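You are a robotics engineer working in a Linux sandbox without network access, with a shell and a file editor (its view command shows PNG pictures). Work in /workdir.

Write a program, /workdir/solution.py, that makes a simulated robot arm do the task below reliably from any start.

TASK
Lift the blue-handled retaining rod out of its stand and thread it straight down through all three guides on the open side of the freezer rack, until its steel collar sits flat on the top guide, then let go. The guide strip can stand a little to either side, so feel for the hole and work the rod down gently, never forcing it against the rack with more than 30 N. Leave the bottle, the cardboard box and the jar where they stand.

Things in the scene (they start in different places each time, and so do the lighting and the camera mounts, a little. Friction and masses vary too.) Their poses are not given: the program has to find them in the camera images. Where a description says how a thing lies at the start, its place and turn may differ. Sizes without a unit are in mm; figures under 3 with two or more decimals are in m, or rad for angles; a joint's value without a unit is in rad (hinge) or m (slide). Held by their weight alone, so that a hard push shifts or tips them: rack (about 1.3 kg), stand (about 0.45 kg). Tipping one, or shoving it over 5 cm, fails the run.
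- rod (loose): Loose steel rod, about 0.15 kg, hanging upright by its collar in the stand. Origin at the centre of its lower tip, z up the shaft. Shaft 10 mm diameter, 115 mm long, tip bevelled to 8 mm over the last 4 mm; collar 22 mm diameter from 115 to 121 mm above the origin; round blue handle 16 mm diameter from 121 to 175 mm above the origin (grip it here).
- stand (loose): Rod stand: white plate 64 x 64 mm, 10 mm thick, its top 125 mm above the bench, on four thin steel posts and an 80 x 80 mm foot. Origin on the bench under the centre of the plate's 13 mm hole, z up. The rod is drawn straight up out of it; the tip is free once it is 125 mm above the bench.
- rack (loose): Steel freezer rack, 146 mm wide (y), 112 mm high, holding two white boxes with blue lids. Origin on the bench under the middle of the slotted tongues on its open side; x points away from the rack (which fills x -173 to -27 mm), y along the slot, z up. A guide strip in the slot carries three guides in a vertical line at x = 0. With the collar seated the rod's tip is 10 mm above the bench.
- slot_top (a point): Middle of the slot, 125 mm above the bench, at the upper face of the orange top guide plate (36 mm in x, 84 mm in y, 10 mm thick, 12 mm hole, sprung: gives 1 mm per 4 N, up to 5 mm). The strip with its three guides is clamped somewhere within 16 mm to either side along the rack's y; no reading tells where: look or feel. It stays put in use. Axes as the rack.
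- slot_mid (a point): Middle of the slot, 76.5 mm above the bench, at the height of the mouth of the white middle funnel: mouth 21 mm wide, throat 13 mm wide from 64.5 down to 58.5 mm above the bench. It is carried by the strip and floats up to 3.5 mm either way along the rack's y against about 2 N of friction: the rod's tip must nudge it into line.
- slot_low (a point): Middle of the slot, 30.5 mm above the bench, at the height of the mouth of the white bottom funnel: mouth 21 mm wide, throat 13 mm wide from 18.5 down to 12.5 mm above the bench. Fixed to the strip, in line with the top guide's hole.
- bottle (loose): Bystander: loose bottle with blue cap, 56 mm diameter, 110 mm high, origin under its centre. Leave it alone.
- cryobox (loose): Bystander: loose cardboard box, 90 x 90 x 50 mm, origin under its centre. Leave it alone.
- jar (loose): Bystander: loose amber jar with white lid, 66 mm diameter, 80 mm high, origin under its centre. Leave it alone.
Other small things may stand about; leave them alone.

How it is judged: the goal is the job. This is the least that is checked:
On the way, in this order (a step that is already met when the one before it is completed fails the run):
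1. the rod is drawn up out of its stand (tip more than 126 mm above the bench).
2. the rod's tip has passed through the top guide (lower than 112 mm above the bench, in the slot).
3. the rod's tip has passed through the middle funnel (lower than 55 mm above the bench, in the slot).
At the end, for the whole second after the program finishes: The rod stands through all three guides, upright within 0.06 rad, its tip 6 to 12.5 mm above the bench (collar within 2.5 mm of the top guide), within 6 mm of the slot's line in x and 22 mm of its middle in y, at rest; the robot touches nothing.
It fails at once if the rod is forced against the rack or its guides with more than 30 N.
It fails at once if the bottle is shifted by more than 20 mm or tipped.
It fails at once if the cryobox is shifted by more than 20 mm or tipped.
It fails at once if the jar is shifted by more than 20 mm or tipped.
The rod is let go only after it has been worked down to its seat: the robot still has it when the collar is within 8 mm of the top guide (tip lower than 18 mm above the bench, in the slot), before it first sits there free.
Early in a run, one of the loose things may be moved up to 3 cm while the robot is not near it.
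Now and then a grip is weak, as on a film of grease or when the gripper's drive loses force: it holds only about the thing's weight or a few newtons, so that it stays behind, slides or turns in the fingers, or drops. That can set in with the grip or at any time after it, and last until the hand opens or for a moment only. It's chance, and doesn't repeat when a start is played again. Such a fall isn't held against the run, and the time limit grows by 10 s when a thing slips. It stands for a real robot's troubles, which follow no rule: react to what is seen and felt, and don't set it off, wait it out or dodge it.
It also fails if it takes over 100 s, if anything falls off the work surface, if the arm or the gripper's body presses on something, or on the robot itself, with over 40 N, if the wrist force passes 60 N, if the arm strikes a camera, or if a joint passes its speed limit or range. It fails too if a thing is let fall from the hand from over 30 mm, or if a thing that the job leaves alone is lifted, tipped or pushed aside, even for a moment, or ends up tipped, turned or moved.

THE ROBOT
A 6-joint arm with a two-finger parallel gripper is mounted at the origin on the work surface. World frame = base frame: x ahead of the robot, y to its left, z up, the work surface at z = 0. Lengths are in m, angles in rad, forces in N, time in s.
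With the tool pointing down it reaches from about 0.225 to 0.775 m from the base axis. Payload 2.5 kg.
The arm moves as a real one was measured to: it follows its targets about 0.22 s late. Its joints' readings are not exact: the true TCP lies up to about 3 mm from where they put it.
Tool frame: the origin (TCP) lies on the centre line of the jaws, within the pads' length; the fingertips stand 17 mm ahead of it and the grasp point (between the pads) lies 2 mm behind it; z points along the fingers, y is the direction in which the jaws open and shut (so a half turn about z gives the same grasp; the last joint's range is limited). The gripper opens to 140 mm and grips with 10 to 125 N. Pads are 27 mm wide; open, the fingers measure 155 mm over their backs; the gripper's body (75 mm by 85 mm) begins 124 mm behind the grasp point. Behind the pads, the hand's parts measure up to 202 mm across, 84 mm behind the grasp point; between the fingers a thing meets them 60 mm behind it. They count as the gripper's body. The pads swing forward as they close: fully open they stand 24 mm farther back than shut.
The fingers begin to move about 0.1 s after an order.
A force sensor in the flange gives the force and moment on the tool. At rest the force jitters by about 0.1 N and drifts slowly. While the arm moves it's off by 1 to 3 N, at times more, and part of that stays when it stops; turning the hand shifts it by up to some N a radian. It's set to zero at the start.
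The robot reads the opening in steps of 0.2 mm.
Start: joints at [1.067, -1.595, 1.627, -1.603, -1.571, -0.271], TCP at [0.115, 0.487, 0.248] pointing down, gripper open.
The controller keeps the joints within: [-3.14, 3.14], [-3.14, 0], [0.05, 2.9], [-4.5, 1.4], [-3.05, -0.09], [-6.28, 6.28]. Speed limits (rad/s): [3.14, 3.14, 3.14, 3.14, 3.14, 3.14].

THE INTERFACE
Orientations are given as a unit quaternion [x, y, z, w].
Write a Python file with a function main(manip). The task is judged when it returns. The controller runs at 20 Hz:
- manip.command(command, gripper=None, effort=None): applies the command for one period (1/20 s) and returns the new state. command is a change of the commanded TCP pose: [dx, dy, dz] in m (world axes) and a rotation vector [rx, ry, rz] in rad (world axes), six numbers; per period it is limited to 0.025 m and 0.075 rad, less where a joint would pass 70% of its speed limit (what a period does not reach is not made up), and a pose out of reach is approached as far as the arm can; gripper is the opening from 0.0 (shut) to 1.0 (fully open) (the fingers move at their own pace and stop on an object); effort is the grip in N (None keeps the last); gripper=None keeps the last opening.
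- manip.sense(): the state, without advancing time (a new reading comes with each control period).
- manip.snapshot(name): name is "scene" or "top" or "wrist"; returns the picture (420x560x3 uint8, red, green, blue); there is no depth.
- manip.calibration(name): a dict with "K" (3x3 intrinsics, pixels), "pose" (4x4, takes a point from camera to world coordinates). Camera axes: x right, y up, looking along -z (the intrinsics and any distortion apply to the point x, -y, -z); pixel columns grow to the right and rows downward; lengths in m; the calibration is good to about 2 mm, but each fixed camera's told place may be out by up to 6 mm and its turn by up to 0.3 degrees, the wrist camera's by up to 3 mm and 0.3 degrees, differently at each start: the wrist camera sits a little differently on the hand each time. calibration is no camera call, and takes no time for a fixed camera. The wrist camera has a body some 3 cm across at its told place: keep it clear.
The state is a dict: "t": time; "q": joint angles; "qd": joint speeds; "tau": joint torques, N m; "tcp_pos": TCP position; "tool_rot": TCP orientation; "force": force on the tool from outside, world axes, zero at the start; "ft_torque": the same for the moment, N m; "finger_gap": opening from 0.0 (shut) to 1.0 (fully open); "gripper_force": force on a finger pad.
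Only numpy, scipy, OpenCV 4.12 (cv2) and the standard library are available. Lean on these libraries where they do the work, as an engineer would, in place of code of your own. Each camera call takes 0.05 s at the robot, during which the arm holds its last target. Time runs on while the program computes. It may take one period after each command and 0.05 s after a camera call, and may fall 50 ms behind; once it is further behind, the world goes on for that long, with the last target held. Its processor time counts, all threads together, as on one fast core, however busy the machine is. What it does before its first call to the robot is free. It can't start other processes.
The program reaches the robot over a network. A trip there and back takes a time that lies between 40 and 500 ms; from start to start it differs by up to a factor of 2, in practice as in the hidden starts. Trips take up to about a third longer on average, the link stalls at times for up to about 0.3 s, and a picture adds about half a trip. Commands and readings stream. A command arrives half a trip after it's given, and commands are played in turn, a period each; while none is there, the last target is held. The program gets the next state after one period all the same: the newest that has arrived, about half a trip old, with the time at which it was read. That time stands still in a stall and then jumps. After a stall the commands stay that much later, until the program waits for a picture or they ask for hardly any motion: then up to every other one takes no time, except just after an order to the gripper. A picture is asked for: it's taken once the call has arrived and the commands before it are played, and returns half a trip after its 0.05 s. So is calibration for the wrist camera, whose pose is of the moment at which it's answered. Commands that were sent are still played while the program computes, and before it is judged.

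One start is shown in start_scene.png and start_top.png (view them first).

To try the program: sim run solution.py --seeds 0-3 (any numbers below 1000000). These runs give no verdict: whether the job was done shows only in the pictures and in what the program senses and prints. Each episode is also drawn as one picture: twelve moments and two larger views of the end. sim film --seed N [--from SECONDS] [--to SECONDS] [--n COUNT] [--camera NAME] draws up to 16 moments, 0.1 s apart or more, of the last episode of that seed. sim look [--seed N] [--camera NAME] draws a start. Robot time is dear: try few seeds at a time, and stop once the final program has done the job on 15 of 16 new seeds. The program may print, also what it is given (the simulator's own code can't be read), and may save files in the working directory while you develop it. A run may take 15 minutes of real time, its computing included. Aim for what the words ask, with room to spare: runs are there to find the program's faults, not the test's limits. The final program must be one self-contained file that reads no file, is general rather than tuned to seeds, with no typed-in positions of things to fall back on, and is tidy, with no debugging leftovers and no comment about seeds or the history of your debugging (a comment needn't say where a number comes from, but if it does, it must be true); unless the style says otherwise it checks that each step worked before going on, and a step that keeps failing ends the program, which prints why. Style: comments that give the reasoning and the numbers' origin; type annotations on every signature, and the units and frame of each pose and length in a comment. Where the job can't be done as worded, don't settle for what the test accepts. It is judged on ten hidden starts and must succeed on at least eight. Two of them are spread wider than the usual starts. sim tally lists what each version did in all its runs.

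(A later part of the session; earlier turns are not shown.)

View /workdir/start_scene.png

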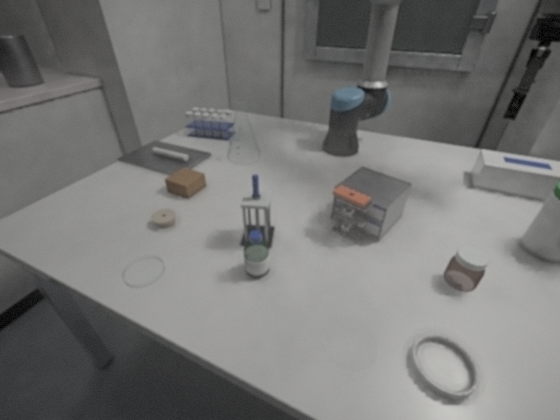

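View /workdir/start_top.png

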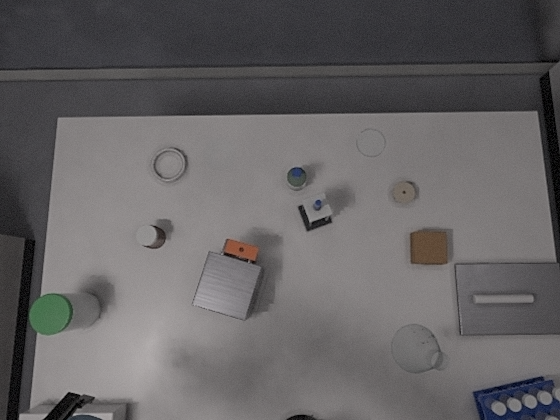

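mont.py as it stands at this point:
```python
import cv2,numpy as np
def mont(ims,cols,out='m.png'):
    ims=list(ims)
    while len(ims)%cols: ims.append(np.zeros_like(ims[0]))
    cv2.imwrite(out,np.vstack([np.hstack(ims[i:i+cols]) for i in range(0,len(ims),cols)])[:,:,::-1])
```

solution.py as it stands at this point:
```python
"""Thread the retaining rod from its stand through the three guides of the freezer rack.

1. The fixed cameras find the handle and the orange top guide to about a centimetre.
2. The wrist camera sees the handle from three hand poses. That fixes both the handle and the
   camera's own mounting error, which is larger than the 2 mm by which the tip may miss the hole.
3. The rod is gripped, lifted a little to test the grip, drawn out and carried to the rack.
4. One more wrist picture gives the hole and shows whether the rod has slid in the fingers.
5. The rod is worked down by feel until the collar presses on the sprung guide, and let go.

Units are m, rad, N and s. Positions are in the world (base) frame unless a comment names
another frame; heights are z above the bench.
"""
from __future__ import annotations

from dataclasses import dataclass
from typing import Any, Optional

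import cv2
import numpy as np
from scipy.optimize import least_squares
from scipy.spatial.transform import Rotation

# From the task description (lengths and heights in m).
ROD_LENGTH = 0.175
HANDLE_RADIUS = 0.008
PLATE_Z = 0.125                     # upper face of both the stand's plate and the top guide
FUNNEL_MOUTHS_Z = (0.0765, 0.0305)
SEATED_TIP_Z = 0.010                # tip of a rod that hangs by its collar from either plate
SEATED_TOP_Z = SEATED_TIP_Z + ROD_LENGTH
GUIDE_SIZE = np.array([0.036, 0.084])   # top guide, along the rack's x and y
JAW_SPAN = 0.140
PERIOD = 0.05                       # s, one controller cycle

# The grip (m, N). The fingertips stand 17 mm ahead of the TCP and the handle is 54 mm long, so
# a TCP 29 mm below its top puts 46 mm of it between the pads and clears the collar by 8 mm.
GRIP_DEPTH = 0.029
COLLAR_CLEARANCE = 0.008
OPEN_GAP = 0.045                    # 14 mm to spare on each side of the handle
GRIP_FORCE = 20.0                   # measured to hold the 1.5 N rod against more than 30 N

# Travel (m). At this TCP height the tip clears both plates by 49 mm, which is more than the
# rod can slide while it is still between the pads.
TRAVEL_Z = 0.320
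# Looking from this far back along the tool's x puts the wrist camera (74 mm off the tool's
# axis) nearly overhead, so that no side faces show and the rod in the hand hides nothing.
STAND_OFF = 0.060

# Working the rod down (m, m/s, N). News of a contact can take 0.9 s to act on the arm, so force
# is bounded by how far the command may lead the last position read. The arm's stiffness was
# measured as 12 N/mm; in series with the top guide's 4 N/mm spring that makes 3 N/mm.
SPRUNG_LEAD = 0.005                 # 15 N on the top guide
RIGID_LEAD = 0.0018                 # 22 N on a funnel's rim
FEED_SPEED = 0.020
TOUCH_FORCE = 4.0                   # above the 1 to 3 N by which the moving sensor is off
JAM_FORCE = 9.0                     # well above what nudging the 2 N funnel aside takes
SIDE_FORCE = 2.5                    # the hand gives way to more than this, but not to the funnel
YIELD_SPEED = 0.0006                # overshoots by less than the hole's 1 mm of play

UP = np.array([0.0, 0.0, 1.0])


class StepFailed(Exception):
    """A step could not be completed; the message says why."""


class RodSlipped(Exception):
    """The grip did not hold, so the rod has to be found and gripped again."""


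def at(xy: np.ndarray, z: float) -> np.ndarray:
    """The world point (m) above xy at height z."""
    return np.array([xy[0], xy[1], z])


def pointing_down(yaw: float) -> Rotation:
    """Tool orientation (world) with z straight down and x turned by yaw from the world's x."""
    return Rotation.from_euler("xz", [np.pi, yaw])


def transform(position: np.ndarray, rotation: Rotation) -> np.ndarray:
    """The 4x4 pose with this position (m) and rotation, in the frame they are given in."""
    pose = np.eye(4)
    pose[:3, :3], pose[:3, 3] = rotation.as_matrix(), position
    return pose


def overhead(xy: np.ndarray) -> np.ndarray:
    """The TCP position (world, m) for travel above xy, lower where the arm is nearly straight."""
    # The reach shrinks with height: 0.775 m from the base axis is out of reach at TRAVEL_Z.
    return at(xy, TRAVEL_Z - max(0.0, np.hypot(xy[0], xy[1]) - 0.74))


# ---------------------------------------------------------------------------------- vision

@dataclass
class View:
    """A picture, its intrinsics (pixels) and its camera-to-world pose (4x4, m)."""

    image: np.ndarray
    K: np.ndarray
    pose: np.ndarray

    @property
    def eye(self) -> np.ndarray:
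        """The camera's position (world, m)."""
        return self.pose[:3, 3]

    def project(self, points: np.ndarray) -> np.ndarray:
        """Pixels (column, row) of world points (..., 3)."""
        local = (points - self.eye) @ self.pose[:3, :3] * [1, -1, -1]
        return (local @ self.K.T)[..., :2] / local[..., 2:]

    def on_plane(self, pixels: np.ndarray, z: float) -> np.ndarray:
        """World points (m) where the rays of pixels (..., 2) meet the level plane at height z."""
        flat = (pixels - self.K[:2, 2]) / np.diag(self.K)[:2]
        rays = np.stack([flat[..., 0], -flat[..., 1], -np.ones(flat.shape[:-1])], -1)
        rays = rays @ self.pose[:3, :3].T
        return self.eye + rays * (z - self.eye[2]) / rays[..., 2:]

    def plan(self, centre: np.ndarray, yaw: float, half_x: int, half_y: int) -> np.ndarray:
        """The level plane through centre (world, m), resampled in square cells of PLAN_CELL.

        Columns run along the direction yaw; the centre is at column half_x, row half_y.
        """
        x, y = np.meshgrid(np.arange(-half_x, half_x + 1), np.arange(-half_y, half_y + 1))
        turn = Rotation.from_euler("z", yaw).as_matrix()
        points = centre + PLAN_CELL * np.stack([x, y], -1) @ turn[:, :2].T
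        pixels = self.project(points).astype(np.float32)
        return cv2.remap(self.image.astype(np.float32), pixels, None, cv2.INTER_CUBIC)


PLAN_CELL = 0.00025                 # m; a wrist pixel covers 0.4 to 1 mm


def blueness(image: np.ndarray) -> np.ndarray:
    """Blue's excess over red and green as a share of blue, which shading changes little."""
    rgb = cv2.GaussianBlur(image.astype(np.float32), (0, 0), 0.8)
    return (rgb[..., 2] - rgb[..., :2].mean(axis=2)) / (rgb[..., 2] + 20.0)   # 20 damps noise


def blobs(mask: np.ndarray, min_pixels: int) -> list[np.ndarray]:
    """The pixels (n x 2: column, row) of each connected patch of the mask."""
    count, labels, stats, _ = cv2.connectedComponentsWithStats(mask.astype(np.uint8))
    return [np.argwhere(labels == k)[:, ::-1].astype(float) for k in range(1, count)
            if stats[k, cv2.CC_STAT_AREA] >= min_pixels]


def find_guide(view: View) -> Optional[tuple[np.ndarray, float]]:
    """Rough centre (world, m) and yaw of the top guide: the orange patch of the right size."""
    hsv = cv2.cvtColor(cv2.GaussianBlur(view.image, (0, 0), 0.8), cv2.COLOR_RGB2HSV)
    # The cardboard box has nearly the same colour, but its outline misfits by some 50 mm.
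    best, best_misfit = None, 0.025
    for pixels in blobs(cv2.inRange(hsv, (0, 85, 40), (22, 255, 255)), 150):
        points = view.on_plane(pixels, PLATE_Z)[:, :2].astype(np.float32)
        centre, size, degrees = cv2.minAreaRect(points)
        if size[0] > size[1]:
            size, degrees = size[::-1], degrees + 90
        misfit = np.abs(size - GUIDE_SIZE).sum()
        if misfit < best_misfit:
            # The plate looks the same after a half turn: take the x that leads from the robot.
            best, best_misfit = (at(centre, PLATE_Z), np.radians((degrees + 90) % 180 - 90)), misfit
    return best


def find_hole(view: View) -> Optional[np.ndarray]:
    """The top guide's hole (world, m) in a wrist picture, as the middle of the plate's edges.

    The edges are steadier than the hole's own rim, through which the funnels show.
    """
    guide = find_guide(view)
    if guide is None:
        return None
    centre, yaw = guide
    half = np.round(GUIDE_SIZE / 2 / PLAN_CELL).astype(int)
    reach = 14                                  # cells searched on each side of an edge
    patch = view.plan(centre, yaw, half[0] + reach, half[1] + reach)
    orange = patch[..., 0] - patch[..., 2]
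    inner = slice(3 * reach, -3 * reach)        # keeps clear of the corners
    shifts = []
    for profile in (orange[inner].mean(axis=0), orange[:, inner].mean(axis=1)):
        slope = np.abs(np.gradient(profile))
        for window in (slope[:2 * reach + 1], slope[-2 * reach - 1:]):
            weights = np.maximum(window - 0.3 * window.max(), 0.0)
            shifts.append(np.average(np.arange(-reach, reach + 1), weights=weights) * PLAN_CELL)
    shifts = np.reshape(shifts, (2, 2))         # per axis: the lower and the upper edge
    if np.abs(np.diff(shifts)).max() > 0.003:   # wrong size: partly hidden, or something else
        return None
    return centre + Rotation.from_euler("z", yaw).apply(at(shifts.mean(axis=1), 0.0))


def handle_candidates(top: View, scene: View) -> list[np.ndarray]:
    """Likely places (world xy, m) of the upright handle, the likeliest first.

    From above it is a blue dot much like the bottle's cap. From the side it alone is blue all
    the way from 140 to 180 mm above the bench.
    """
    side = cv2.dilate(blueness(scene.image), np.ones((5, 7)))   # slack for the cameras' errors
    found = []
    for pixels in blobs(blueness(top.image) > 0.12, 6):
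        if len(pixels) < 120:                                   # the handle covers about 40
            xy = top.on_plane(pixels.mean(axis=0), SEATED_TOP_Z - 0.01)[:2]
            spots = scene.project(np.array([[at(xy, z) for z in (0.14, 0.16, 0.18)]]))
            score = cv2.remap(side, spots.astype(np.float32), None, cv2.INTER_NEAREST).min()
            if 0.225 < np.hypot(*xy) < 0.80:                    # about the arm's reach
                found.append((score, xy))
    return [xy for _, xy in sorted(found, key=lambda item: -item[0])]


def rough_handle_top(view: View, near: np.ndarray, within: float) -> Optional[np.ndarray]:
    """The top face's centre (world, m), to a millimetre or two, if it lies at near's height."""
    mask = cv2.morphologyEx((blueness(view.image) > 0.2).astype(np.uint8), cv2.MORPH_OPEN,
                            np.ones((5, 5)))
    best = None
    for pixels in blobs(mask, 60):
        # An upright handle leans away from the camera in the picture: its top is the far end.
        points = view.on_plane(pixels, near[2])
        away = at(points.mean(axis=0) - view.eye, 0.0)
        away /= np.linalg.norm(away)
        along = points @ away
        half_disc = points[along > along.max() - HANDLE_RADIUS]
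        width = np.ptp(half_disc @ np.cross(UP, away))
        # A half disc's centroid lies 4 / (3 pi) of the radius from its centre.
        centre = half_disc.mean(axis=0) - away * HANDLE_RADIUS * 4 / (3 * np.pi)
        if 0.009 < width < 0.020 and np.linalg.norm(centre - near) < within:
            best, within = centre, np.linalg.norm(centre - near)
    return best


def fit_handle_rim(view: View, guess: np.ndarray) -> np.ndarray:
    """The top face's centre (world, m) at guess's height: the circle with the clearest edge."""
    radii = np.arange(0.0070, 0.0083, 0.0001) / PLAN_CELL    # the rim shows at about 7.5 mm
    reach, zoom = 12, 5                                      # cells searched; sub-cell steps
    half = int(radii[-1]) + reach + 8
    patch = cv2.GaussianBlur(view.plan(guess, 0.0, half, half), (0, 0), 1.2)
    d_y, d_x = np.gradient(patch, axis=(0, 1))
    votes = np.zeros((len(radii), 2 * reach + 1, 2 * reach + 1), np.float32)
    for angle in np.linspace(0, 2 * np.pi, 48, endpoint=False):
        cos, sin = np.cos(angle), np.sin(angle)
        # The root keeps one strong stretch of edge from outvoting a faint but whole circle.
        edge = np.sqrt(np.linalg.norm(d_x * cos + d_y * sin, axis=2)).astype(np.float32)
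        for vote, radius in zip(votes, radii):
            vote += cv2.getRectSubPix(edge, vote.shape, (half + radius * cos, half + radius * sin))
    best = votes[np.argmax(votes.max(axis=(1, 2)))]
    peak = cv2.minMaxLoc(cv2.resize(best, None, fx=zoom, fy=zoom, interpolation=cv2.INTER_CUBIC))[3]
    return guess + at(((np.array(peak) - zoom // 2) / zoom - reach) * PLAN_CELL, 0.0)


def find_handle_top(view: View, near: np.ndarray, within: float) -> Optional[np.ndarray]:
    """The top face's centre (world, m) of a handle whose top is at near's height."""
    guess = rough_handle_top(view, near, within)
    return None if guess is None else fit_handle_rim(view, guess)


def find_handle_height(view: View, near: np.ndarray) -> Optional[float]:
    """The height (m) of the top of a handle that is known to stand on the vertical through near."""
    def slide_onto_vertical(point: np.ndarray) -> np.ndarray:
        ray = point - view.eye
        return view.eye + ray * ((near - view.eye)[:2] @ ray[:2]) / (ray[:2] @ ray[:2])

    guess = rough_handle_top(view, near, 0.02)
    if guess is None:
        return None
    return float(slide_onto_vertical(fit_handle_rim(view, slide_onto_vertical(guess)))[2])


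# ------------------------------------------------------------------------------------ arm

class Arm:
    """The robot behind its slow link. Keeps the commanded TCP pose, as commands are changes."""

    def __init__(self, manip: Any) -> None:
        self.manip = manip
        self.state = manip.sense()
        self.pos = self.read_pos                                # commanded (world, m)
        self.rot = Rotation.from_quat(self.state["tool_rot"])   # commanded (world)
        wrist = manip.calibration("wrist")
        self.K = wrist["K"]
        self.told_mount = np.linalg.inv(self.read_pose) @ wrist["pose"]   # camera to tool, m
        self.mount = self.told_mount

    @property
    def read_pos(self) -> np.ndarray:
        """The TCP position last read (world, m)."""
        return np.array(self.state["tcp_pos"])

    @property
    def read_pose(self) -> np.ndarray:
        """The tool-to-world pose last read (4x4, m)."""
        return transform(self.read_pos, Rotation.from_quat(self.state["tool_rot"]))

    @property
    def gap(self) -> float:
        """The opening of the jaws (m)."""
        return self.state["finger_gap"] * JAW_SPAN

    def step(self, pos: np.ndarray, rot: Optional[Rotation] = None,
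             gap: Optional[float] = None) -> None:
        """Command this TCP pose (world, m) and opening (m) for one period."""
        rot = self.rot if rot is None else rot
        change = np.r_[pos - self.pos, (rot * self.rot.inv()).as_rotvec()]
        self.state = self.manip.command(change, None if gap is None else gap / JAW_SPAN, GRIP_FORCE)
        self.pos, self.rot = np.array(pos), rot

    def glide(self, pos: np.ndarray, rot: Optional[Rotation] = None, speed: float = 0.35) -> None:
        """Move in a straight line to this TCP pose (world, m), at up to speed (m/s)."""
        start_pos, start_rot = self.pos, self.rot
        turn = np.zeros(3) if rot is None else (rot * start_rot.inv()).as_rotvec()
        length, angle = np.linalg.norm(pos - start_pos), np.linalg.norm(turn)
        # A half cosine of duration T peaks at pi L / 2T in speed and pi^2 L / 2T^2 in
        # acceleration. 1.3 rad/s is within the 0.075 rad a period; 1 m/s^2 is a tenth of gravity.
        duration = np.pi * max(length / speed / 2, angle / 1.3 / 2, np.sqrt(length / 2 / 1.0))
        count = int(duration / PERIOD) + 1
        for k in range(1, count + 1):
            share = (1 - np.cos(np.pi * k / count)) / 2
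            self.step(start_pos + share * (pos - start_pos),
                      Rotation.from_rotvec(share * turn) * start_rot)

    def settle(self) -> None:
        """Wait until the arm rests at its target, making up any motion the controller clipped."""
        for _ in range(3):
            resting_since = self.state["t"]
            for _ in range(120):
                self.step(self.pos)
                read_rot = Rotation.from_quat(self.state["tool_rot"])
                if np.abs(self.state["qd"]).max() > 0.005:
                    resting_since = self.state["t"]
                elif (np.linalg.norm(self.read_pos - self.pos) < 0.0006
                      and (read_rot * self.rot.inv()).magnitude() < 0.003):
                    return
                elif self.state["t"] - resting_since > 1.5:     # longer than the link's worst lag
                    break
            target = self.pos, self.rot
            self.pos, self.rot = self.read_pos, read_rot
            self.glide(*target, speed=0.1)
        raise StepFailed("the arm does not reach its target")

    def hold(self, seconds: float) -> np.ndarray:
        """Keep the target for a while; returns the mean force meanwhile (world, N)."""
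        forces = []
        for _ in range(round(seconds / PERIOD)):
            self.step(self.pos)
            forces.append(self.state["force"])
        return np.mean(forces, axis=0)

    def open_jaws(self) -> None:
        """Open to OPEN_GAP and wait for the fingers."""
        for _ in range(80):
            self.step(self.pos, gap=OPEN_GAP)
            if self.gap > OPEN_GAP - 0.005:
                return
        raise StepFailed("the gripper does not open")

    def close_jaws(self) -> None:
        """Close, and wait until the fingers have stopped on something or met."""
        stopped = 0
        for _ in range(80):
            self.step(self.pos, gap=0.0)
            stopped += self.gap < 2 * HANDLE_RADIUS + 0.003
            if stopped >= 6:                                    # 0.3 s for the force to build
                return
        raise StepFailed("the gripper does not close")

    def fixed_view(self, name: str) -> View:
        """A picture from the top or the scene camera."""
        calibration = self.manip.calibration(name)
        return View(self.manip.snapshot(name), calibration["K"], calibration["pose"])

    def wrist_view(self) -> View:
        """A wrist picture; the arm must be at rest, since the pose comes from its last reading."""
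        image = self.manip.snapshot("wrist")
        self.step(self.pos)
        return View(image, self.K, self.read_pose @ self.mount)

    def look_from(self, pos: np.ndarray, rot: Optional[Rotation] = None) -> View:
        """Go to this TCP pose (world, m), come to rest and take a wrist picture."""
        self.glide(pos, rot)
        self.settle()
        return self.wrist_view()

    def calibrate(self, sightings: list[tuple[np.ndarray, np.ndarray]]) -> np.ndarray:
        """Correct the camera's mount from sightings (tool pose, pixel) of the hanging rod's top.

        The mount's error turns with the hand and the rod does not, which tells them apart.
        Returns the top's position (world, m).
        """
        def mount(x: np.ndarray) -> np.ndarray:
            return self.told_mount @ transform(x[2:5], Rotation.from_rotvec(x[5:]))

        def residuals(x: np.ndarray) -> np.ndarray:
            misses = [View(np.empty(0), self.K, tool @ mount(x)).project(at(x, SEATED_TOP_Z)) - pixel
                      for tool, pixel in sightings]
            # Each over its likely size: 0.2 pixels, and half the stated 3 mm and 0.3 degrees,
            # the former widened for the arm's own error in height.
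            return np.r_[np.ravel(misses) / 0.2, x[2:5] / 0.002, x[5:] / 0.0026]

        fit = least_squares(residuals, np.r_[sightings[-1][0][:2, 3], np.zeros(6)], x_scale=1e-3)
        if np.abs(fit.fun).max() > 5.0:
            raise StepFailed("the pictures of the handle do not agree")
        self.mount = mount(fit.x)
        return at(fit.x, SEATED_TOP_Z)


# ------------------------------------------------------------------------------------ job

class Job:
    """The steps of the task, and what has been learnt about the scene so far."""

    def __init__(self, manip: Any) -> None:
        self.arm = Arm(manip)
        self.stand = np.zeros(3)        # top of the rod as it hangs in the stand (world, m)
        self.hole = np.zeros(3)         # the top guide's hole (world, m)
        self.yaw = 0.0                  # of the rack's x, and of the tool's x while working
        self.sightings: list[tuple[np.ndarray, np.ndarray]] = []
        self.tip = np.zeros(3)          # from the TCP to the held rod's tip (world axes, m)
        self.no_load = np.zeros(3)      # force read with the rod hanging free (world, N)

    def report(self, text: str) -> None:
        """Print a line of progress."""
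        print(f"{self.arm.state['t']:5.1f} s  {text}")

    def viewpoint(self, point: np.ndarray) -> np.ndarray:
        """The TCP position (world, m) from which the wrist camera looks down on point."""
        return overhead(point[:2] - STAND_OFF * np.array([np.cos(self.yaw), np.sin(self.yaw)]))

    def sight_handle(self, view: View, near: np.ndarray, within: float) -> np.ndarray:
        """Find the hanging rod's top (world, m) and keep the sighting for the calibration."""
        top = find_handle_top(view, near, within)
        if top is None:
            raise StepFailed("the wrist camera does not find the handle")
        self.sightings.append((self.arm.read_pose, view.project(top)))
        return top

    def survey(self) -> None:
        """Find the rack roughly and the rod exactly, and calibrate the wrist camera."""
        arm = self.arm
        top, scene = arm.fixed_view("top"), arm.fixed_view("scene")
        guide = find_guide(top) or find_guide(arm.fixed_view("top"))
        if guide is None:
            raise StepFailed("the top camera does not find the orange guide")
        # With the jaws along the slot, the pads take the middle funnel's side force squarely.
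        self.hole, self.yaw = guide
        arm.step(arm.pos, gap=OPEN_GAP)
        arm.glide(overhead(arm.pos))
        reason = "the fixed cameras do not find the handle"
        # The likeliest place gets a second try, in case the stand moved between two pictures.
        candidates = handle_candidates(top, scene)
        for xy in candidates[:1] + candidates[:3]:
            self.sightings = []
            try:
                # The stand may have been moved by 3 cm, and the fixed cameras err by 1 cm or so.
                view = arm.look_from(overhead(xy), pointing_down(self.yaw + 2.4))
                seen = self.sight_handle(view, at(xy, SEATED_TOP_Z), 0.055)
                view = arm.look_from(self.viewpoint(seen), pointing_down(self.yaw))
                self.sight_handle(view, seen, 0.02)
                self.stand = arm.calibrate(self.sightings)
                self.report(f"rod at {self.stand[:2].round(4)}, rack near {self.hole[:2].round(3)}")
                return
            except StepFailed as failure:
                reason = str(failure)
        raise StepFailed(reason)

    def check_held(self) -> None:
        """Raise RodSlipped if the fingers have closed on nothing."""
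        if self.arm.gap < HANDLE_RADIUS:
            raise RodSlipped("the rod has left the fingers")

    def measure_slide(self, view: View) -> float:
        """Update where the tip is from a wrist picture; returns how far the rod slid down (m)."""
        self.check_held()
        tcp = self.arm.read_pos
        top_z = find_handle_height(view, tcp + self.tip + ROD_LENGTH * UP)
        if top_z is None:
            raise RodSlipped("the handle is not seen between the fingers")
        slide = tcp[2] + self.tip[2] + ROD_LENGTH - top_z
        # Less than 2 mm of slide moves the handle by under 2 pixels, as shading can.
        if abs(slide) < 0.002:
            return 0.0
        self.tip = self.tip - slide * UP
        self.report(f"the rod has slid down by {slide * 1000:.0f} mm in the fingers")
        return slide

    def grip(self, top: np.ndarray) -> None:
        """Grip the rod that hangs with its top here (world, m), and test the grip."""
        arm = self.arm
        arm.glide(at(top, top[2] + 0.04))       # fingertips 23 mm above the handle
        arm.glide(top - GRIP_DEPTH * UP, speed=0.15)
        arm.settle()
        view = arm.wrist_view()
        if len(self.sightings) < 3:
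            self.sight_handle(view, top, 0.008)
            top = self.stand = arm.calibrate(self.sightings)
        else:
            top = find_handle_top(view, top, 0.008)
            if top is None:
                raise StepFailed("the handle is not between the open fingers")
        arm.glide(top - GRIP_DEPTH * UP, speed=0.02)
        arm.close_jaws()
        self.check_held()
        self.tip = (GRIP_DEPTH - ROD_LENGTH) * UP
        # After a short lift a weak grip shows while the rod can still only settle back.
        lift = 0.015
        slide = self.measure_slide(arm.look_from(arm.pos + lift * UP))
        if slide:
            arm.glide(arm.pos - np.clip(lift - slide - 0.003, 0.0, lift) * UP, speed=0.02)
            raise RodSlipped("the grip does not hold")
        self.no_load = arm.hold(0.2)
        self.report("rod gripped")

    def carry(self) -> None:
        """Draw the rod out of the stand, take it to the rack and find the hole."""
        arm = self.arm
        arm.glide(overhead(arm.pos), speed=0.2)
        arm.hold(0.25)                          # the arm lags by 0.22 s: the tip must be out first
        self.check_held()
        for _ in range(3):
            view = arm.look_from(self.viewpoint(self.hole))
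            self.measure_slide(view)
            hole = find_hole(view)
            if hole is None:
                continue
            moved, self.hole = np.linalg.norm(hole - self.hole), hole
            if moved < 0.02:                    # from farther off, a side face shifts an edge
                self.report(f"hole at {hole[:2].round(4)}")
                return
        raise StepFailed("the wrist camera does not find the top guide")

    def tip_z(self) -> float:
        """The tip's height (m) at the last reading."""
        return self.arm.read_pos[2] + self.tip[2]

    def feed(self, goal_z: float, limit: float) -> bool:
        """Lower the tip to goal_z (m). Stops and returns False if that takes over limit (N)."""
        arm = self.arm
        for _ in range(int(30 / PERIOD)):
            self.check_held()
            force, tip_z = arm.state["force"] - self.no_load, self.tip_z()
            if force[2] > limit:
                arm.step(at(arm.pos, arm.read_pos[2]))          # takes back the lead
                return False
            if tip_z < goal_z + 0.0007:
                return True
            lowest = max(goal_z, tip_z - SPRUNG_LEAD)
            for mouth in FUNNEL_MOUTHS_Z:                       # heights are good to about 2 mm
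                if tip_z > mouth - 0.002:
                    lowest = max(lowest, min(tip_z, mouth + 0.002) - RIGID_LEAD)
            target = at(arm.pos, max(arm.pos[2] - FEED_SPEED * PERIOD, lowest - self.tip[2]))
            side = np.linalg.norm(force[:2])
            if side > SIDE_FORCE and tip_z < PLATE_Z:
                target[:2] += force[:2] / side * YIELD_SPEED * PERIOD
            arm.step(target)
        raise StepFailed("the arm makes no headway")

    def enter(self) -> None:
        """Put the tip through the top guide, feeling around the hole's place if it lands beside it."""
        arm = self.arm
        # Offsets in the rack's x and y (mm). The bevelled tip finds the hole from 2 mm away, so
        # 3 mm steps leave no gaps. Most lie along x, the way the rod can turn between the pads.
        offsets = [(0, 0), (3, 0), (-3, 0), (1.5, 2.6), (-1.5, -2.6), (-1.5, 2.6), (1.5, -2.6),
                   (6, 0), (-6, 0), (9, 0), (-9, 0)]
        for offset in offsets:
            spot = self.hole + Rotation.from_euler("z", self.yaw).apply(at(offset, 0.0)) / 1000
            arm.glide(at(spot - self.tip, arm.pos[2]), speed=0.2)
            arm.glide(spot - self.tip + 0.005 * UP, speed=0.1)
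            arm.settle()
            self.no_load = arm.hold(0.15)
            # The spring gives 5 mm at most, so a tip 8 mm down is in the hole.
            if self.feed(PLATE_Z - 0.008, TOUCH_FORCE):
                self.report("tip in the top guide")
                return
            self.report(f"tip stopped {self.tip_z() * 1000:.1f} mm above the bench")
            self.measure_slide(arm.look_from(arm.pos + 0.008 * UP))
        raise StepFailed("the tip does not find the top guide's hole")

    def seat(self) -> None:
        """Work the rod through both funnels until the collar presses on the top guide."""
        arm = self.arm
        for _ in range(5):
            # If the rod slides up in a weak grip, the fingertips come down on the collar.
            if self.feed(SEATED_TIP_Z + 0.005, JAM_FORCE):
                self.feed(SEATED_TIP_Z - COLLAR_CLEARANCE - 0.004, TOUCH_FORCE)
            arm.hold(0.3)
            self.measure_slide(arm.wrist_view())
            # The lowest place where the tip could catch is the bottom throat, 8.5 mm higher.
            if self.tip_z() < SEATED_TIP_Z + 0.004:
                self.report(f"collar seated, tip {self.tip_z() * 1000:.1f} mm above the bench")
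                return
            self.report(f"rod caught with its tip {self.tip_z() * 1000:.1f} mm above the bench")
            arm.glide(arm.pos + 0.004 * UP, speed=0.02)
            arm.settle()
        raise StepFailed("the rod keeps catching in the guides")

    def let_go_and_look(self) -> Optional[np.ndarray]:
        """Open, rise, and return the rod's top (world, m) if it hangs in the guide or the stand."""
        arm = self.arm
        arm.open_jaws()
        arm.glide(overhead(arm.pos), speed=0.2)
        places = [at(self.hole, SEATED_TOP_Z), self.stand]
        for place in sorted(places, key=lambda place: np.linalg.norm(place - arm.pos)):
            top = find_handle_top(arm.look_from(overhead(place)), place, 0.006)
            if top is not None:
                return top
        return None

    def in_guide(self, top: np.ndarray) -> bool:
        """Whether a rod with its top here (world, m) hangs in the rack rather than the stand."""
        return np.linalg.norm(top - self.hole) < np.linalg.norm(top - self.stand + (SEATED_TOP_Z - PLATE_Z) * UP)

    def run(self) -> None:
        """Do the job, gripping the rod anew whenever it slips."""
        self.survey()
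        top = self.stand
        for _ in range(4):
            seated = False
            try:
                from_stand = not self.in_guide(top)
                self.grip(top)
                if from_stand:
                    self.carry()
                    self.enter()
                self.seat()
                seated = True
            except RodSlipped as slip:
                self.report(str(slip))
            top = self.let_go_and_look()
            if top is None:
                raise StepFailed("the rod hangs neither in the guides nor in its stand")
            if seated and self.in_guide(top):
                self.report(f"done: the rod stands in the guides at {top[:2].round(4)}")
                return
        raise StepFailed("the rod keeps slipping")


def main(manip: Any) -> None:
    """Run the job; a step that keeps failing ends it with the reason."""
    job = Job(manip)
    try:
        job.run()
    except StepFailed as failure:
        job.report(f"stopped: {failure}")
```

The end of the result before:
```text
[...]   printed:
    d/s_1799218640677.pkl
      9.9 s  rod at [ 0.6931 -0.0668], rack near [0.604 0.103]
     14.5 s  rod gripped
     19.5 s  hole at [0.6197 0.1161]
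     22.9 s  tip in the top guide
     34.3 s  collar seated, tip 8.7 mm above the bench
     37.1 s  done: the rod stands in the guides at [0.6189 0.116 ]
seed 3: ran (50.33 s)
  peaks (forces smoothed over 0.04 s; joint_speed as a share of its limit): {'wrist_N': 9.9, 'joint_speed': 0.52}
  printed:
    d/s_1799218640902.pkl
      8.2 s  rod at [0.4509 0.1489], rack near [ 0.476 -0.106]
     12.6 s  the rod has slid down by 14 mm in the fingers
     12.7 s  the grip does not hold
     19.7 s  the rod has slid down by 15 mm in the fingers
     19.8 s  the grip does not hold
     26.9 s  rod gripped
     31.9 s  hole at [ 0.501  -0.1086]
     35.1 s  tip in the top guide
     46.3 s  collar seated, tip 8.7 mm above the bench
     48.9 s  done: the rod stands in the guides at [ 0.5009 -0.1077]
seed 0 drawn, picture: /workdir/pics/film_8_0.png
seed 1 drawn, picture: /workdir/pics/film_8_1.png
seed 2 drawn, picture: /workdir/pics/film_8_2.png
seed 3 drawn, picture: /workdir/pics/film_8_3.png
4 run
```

```bash
cd /workdir; cat > tr.py <<'E'
import pickle,sys,numpy as np
import matplotlib; matplotlib.use('Agg'); import matplotlib.pyplot as plt
fs=sys.argv[1:]; fig,ax=plt.subplots(len(fs),1,figsize=(16,3.2*len(fs)),squeeze=False)
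for a,f in zip(ax[:,0],fs):
    L,P=pickle.load(open(f,'rb')); t=[s['t'] for _,_,s in L]; F=np.array([s['force'] for _,_,s in L]); z=np.array([s['tcp_pos'][2] for _,_,s in L])
    a.plot(t,F); a.plot(t,(z-.146)*100,'k'); a.plot(t,[s['finger_gap']*14 for _,_,s in L],'m');a.plot(t,[s['gripper_force']/4 for _,_,s in L],'c'); a.grid(); a.set_ylim(-8,19)
plt.tight_layout(); plt.savefig('m.png',dpi=100)
E
python3 tr.py d/s_* || echo nompl
```

View /workdir/pics/film_8_3.png

```text
nompl
Traceback (most recent call last):
  File "/workdir/tr.py", line 2, in <module>
    import matplotlib; matplotlib.use('Agg'); import matplotlib.pyplot as plt
    ^^^^^^^^^^^^^^^^^
ModuleNotFoundError: No module named 'matplotlib'
```

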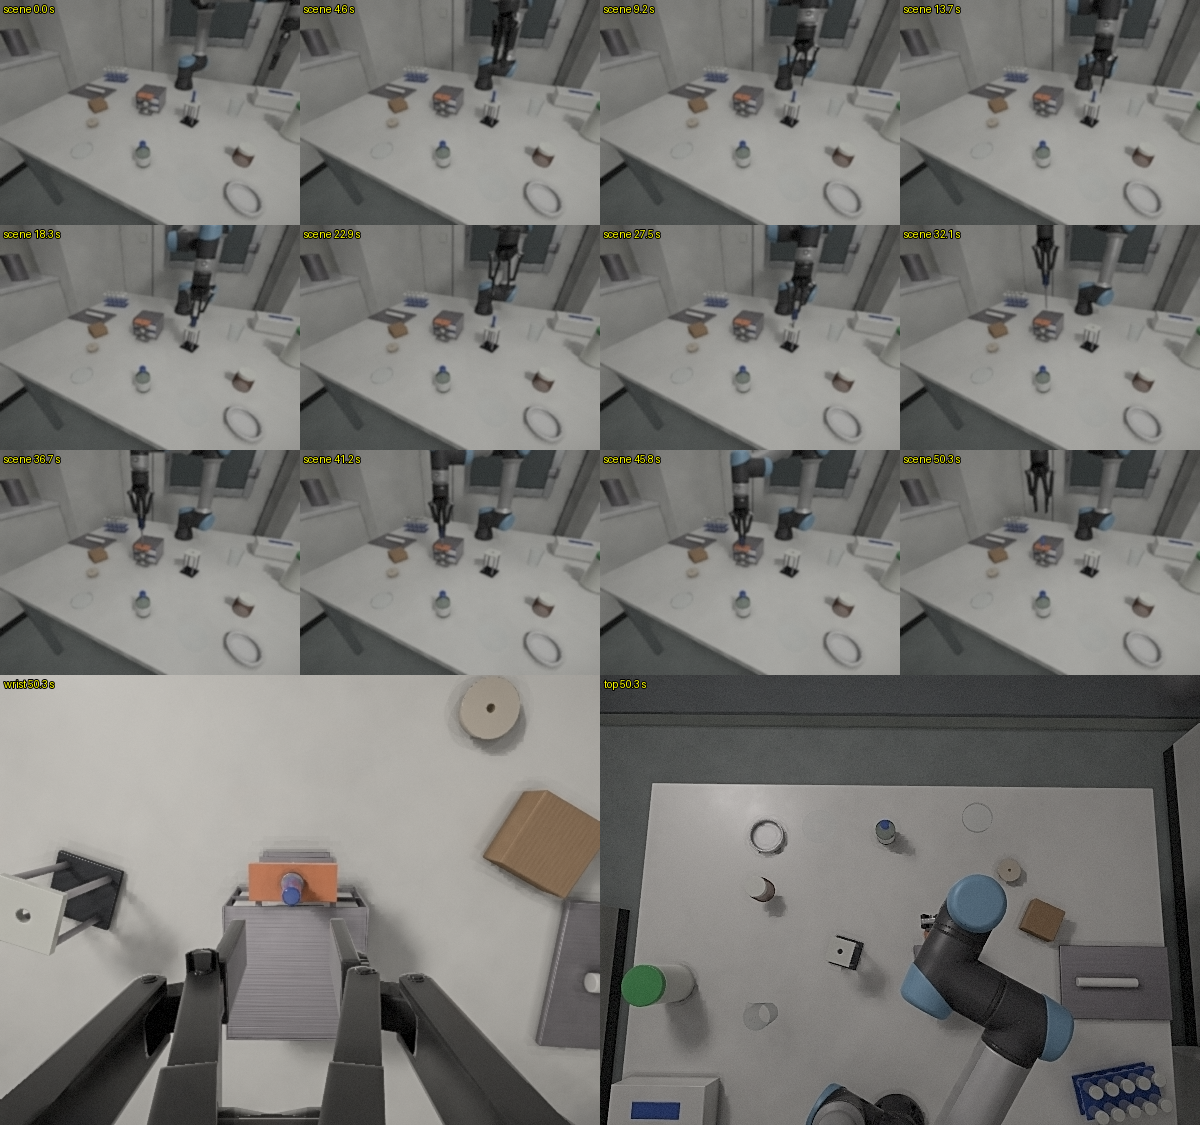

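```bash
cd /workdir; cat > tr.py <<'E'
import pickle,sys,numpy as np,cv2
out=[]
for f in sys.argv[1:]:
    L,P=pickle.load(open(f,'rb')); t=np.array([s['t'] for _,_,s in L]); F=np.array([s['force'] for _,_,s in L]); z=np.array([s['tcp_pos'][2] for _,_,s in L])
    im=np.full((330,1700,3),255,np.uint8); X=lambda t:t/max(50,L[-1][2]['t'])*1690; Y=lambda v:230-v*12
    for v in range(-8,20,2): cv2.line(im,(0,Y(v)),(1700,Y(v)),(225,)*3); cv2.putText(im,str(v),(0,Y(v)),0,.35,(0,0,0))
    for v in range(0,110,5): cv2.line(im,(int(X(v)),0),(int(X(v)),330),(225,)*3); cv2.putText(im,str(v),(int(X(v)),325),0,.4,(0,0,0))
    for y,c in((F[:,0],(0,0,255)),(F[:,1],(0,160,0)),(F[:,2],(255,0,0)),((z-.146)*100,(0,0,0)),(np.array([s['finger_gap']*14 for _,_,s in L]),(255,0,255)),(np.array([s['gripper_force']/2 for _,_,s in L]),(200,200,0))):
        cv2.polylines(im,[np.c_[X(t),Y(y)].astype(np.int32)],False,c)
    cv2.putText(im,f,(60,15),0,.5,(0,0,0)); out.append(im)
cv2.imwrite('m.png',np.vstack(out))
E
python3 tr.py d/s_*
```

View /workdir/m.png

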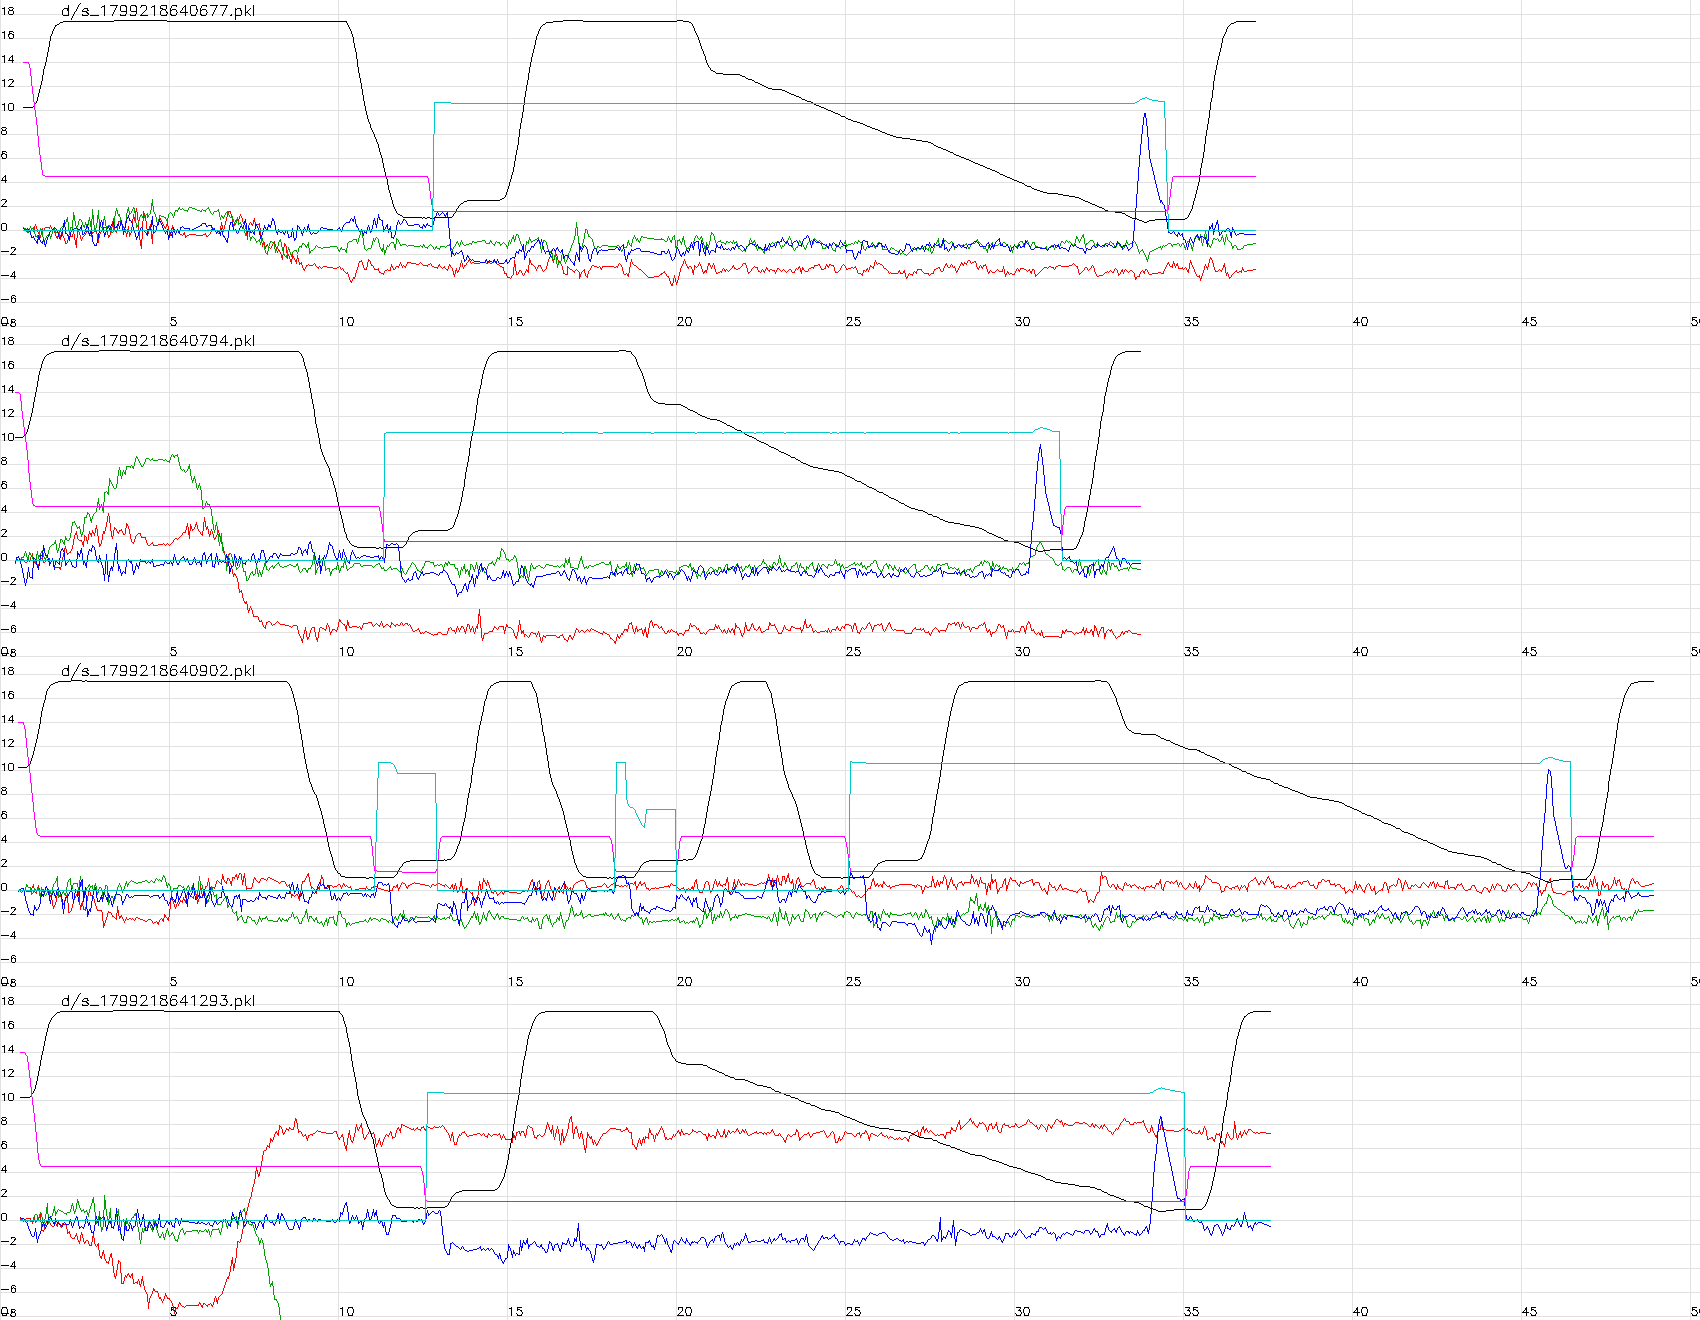

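```bash
cd /workdir; python3 - <<'E'
s=open('solution.py').read()
def rep(a,b):
    global s
    assert s.count(a)==1,a
    s=s.replace(a,b)
rep('''def find_hole(view: View) -> Optional[np.ndarray]:
    """The top guide's hole (world, m) in a wrist picture, as the middle of the plate's edges.

    The edges are steadier than the hole's own rim, through which the funnels show.
    """
    guide = find_guide(view)
    if guide is None:
        return None
    centre, yaw = guide
''','''def fit_hole(view: View, centre: np.ndarray, yaw: float) -> Optional[np.ndarray]:
    """The hole (world, m) of a top guide that lies within 3 mm of centre, in a wrist picture.

    It is taken as the middle of the plate's edges, which are steadier than the hole's own rim,
    through which the funnels show.
    """
''')
rep('''    def look_from(''','''    def sighting_on_plane(self, sighting: Sighting, z: float) -> np.ndarray:
        """The point (world, m) at height z that a sighting shows, by the present calibration."""
        tool, pixel = sighting
        return View(np.empty(0), self.K, tool @ self.mount).on_plane(pixel, z)

    def look_from(''')
rep('sightings: list[tuple[np.ndarray, np.ndarray]]) ->','sightings: list[Sighting]) ->')
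rep('self.sightings: list[tuple[np.ndarray, np.ndarray]] = []','self.sightings: list[Sighting] = []     # of the rod\'s top in the stand\n        self.hole_sighting: Optional[Sighting] = None')
rep('''UP = np.array([0.0, 0.0, 1.0])
''','''UP = np.array([0.0, 0.0, 1.0])

Sighting = tuple[np.ndarray, np.ndarray]    # tool-to-world pose (4x4, m), and a wrist pixel
''')
rep('''    def check_held(''','''    def locate_hole(self) -> None:
        """Find the top guide's hole from overhead."""
        for _ in range(3):
            view = self.arm.look_from(self.viewpoint(self.hole))
            guide = find_guide(view)
            hole = None if guide is None else fit_hole(view, *guide)
            if hole is None:
                continue
            moved, self.hole, self.guide_yaw = np.linalg.norm(hole - self.hole), hole, guide[1]
            if moved < 0.015:                   # from farther off, a side face shifts an edge
                self.hole_sighting = (self.arm.read_pose, view.project(hole))
                self.report(f"hole at {hole[:2].round(4)}")
                return
        raise StepFailed("the wrist camera does not find the top guide")

    def check_held(''')
rep('''self.stand = arm.calibrate(self.sightings)
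        else:''','''self.stand = arm.calibrate(self.sightings)
            self.hole = arm.sighting_on_plane(self.hole_sighting, PLATE_Z)
        else:''')
a=s.index("        for _ in range(3):\n            view = arm.look_from(self.viewpoint(self.hole))\n            self.measure_slide"); b=s.index("    def tip_z")
s=s[:a]+'''        view = arm.look_from(overhead(self.hole))
        self.measure_slide(view)
        hole = fit_hole(view, self.hole, self.guide_yaw)
        print('hover', None if hole is None else (hole-self.hole)*1e3)
        if hole is None or np.linalg.norm(hole - self.hole) > 0.002:
            self.report("the rack is not where it was")
            self.locate_hole()

'''+s[b:]
rep('''        self.survey()
''','''        self.survey()
        self.locate_hole()
''')
open('solution.py','w').write(s)
E
cat > inj_drop.py <<'E'

def _carry(self):
    arm=self.arm; rng=np.random.default_rng()
    arm.glide(overhead(arm.pos),speed=.2); arm.hold(.25)
    p0=arm.pos.copy(); D=np.linalg.norm((self.hole-p0)[:2]); u=rng.uniform(.03,.97); print('drop at',u)
    st=Arm.step; done=[]
    def step(s,pos,rot=None,gap=None):
        if not done and np.linalg.norm((s.read_pos-p0)[:2])>u*D*.9: done.append(1); gap=.0175
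        elif done and len(done)<14:
            done.append(1)
            if len(done)==14: gap=0.
        st(s,pos,rot,gap)
    Arm.step=step
    arm.glide(overhead(self.hole)); arm.hold(1.5); Arm.step=st
    Job.carry=_c
    self.check_held()
_c=Job.carry; Job.carry=_carry
E
cat > inj_look.py <<'E'
def _l(self):
    a=self.arm; a.open_jaws(); mid=(self.hole+self.stand)/2
    a.look_from(self.viewpoint(mid)); a.look_from(overhead(mid-np.array([.2,0,0])))
    raise StepFailed('x')
Job.let_go_and_look=_l
E
rm d/s_*; cat solution.py dbg_tail.py inj_drop.py inj_look.py > dbg.py; sim run dbg.py --seeds 4-9 | grep -v drawn
python3 -c "
from mont import *
import pickle,glob
ims=[]
for f in sorted(glob.glob('d/s_*')):
  P=pickle.load(open(f,'rb'))[1]; ims+=[p[1]['image'] for p in P[-2:]]
mont(ims,4)"
```

View /workdir/m.png

```text
seed 4: ran (26.94 s)
  peaks (forces smoothed over 0.04 s; joint_speed as a share of its limit): {'wrist_N': 2.5, 'joint_speed': 0.41}
  printed:
    d/s_1799218890124.pkl
      9.1 s  rod at [ 0.6355 -0.0325], rack near [0.574 0.233]
     12.4 s  hole at [0.5964 0.2273]
     17.6 s  rod gripped
    drop at 0.7173198422721566
     21.7 s  the rod has left the fingers
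     25.6 s  stopped: x
seed 5: ran (27.6 s)
  peaks (forces smoothed over 0.04 s; joint_speed as a share of its limit): {'wrist_N': 2.46, 'joint_speed': 0.44}
  printed:
    d/s_1799218890120.pkl
      8.4 s  rod at [0.5009 0.1567], rack near [ 0.472 -0.171]
     12.2 s  hole at [ 0.4508 -0.1569]
     17.6 s  rod gripped
    drop at 0.9081158299246057
     22.0 s  the rod has left the fingers
     26.2 s  stopped: x
seed 6: ran (27.62 s)
  peaks (forces smoothed over 0.04 s; joint_speed as a share of its limit): {'wrist_N': 2.75, 'joint_speed': 0.41}
  printed:
    d/s_1799218890120.pkl
      9.4 s  rod at [ 0.5968 -0.1377], rack near [0.58  0.127]
     12.9 s  hole at [0.607  0.1275]
     18.0 s  rod gripped
    drop at 0.33810156090026344
     22.2 s  the rod has left the fingers
     26.2 s  stopped: x
seed 7: ran (25.62 s)
  peaks (forces smoothed over 0.04 s; joint_speed as a share of its limit): {'wrist_N': 2.47, 'joint_speed': 0.41}
  printed:
    d/s_1799218890477.pkl
      8.9 s  rod at [0.5426 0.0462], rack near [ 0.612 -0.172]
     10.9 s  hole at [ 0.6034 -0.1778]
     15.9 s  rod gripped
    drop at 0.8101325753204526
     20.0 s  the rod has left the fingers
     24.2 s  stopped: x
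seed 8: ran (28.81 s)
  peaks (forces smoothed over 0.04 s; joint_speed as a share of its limit): {'wrist_N': 2.11, 'joint_speed': 0.47}
  printed:
    d/s_1799218913284.pkl
      9.6 s  rod at [ 0.5404 -0.1786], rack near [0.54  0.148]
     13.3 s  hole at [0.5581 0.1541]
     18.6 s  rod gripped
    drop at 0.1872973926008783
     23.1 s  the rod has left the fingers
     27.4 s  stopped: x
seed 9: ran (22.65 s)
  peaks (forces smoothed over 0.04 s; joint_speed as a share of its limit): {'wrist_N': 2.03, 'joint_speed': 0.4}
  printed:
    d/s_1799218913643.pkl
      8.6 s  rod at [0.653  0.1094], rack near [ 0.538 -0.187]
     12.1 s  hole at [ 0.556  -0.1801]
     17.3 s  the handle is not seen between the fingers
     21.3 s  stopped: x
6 run
```

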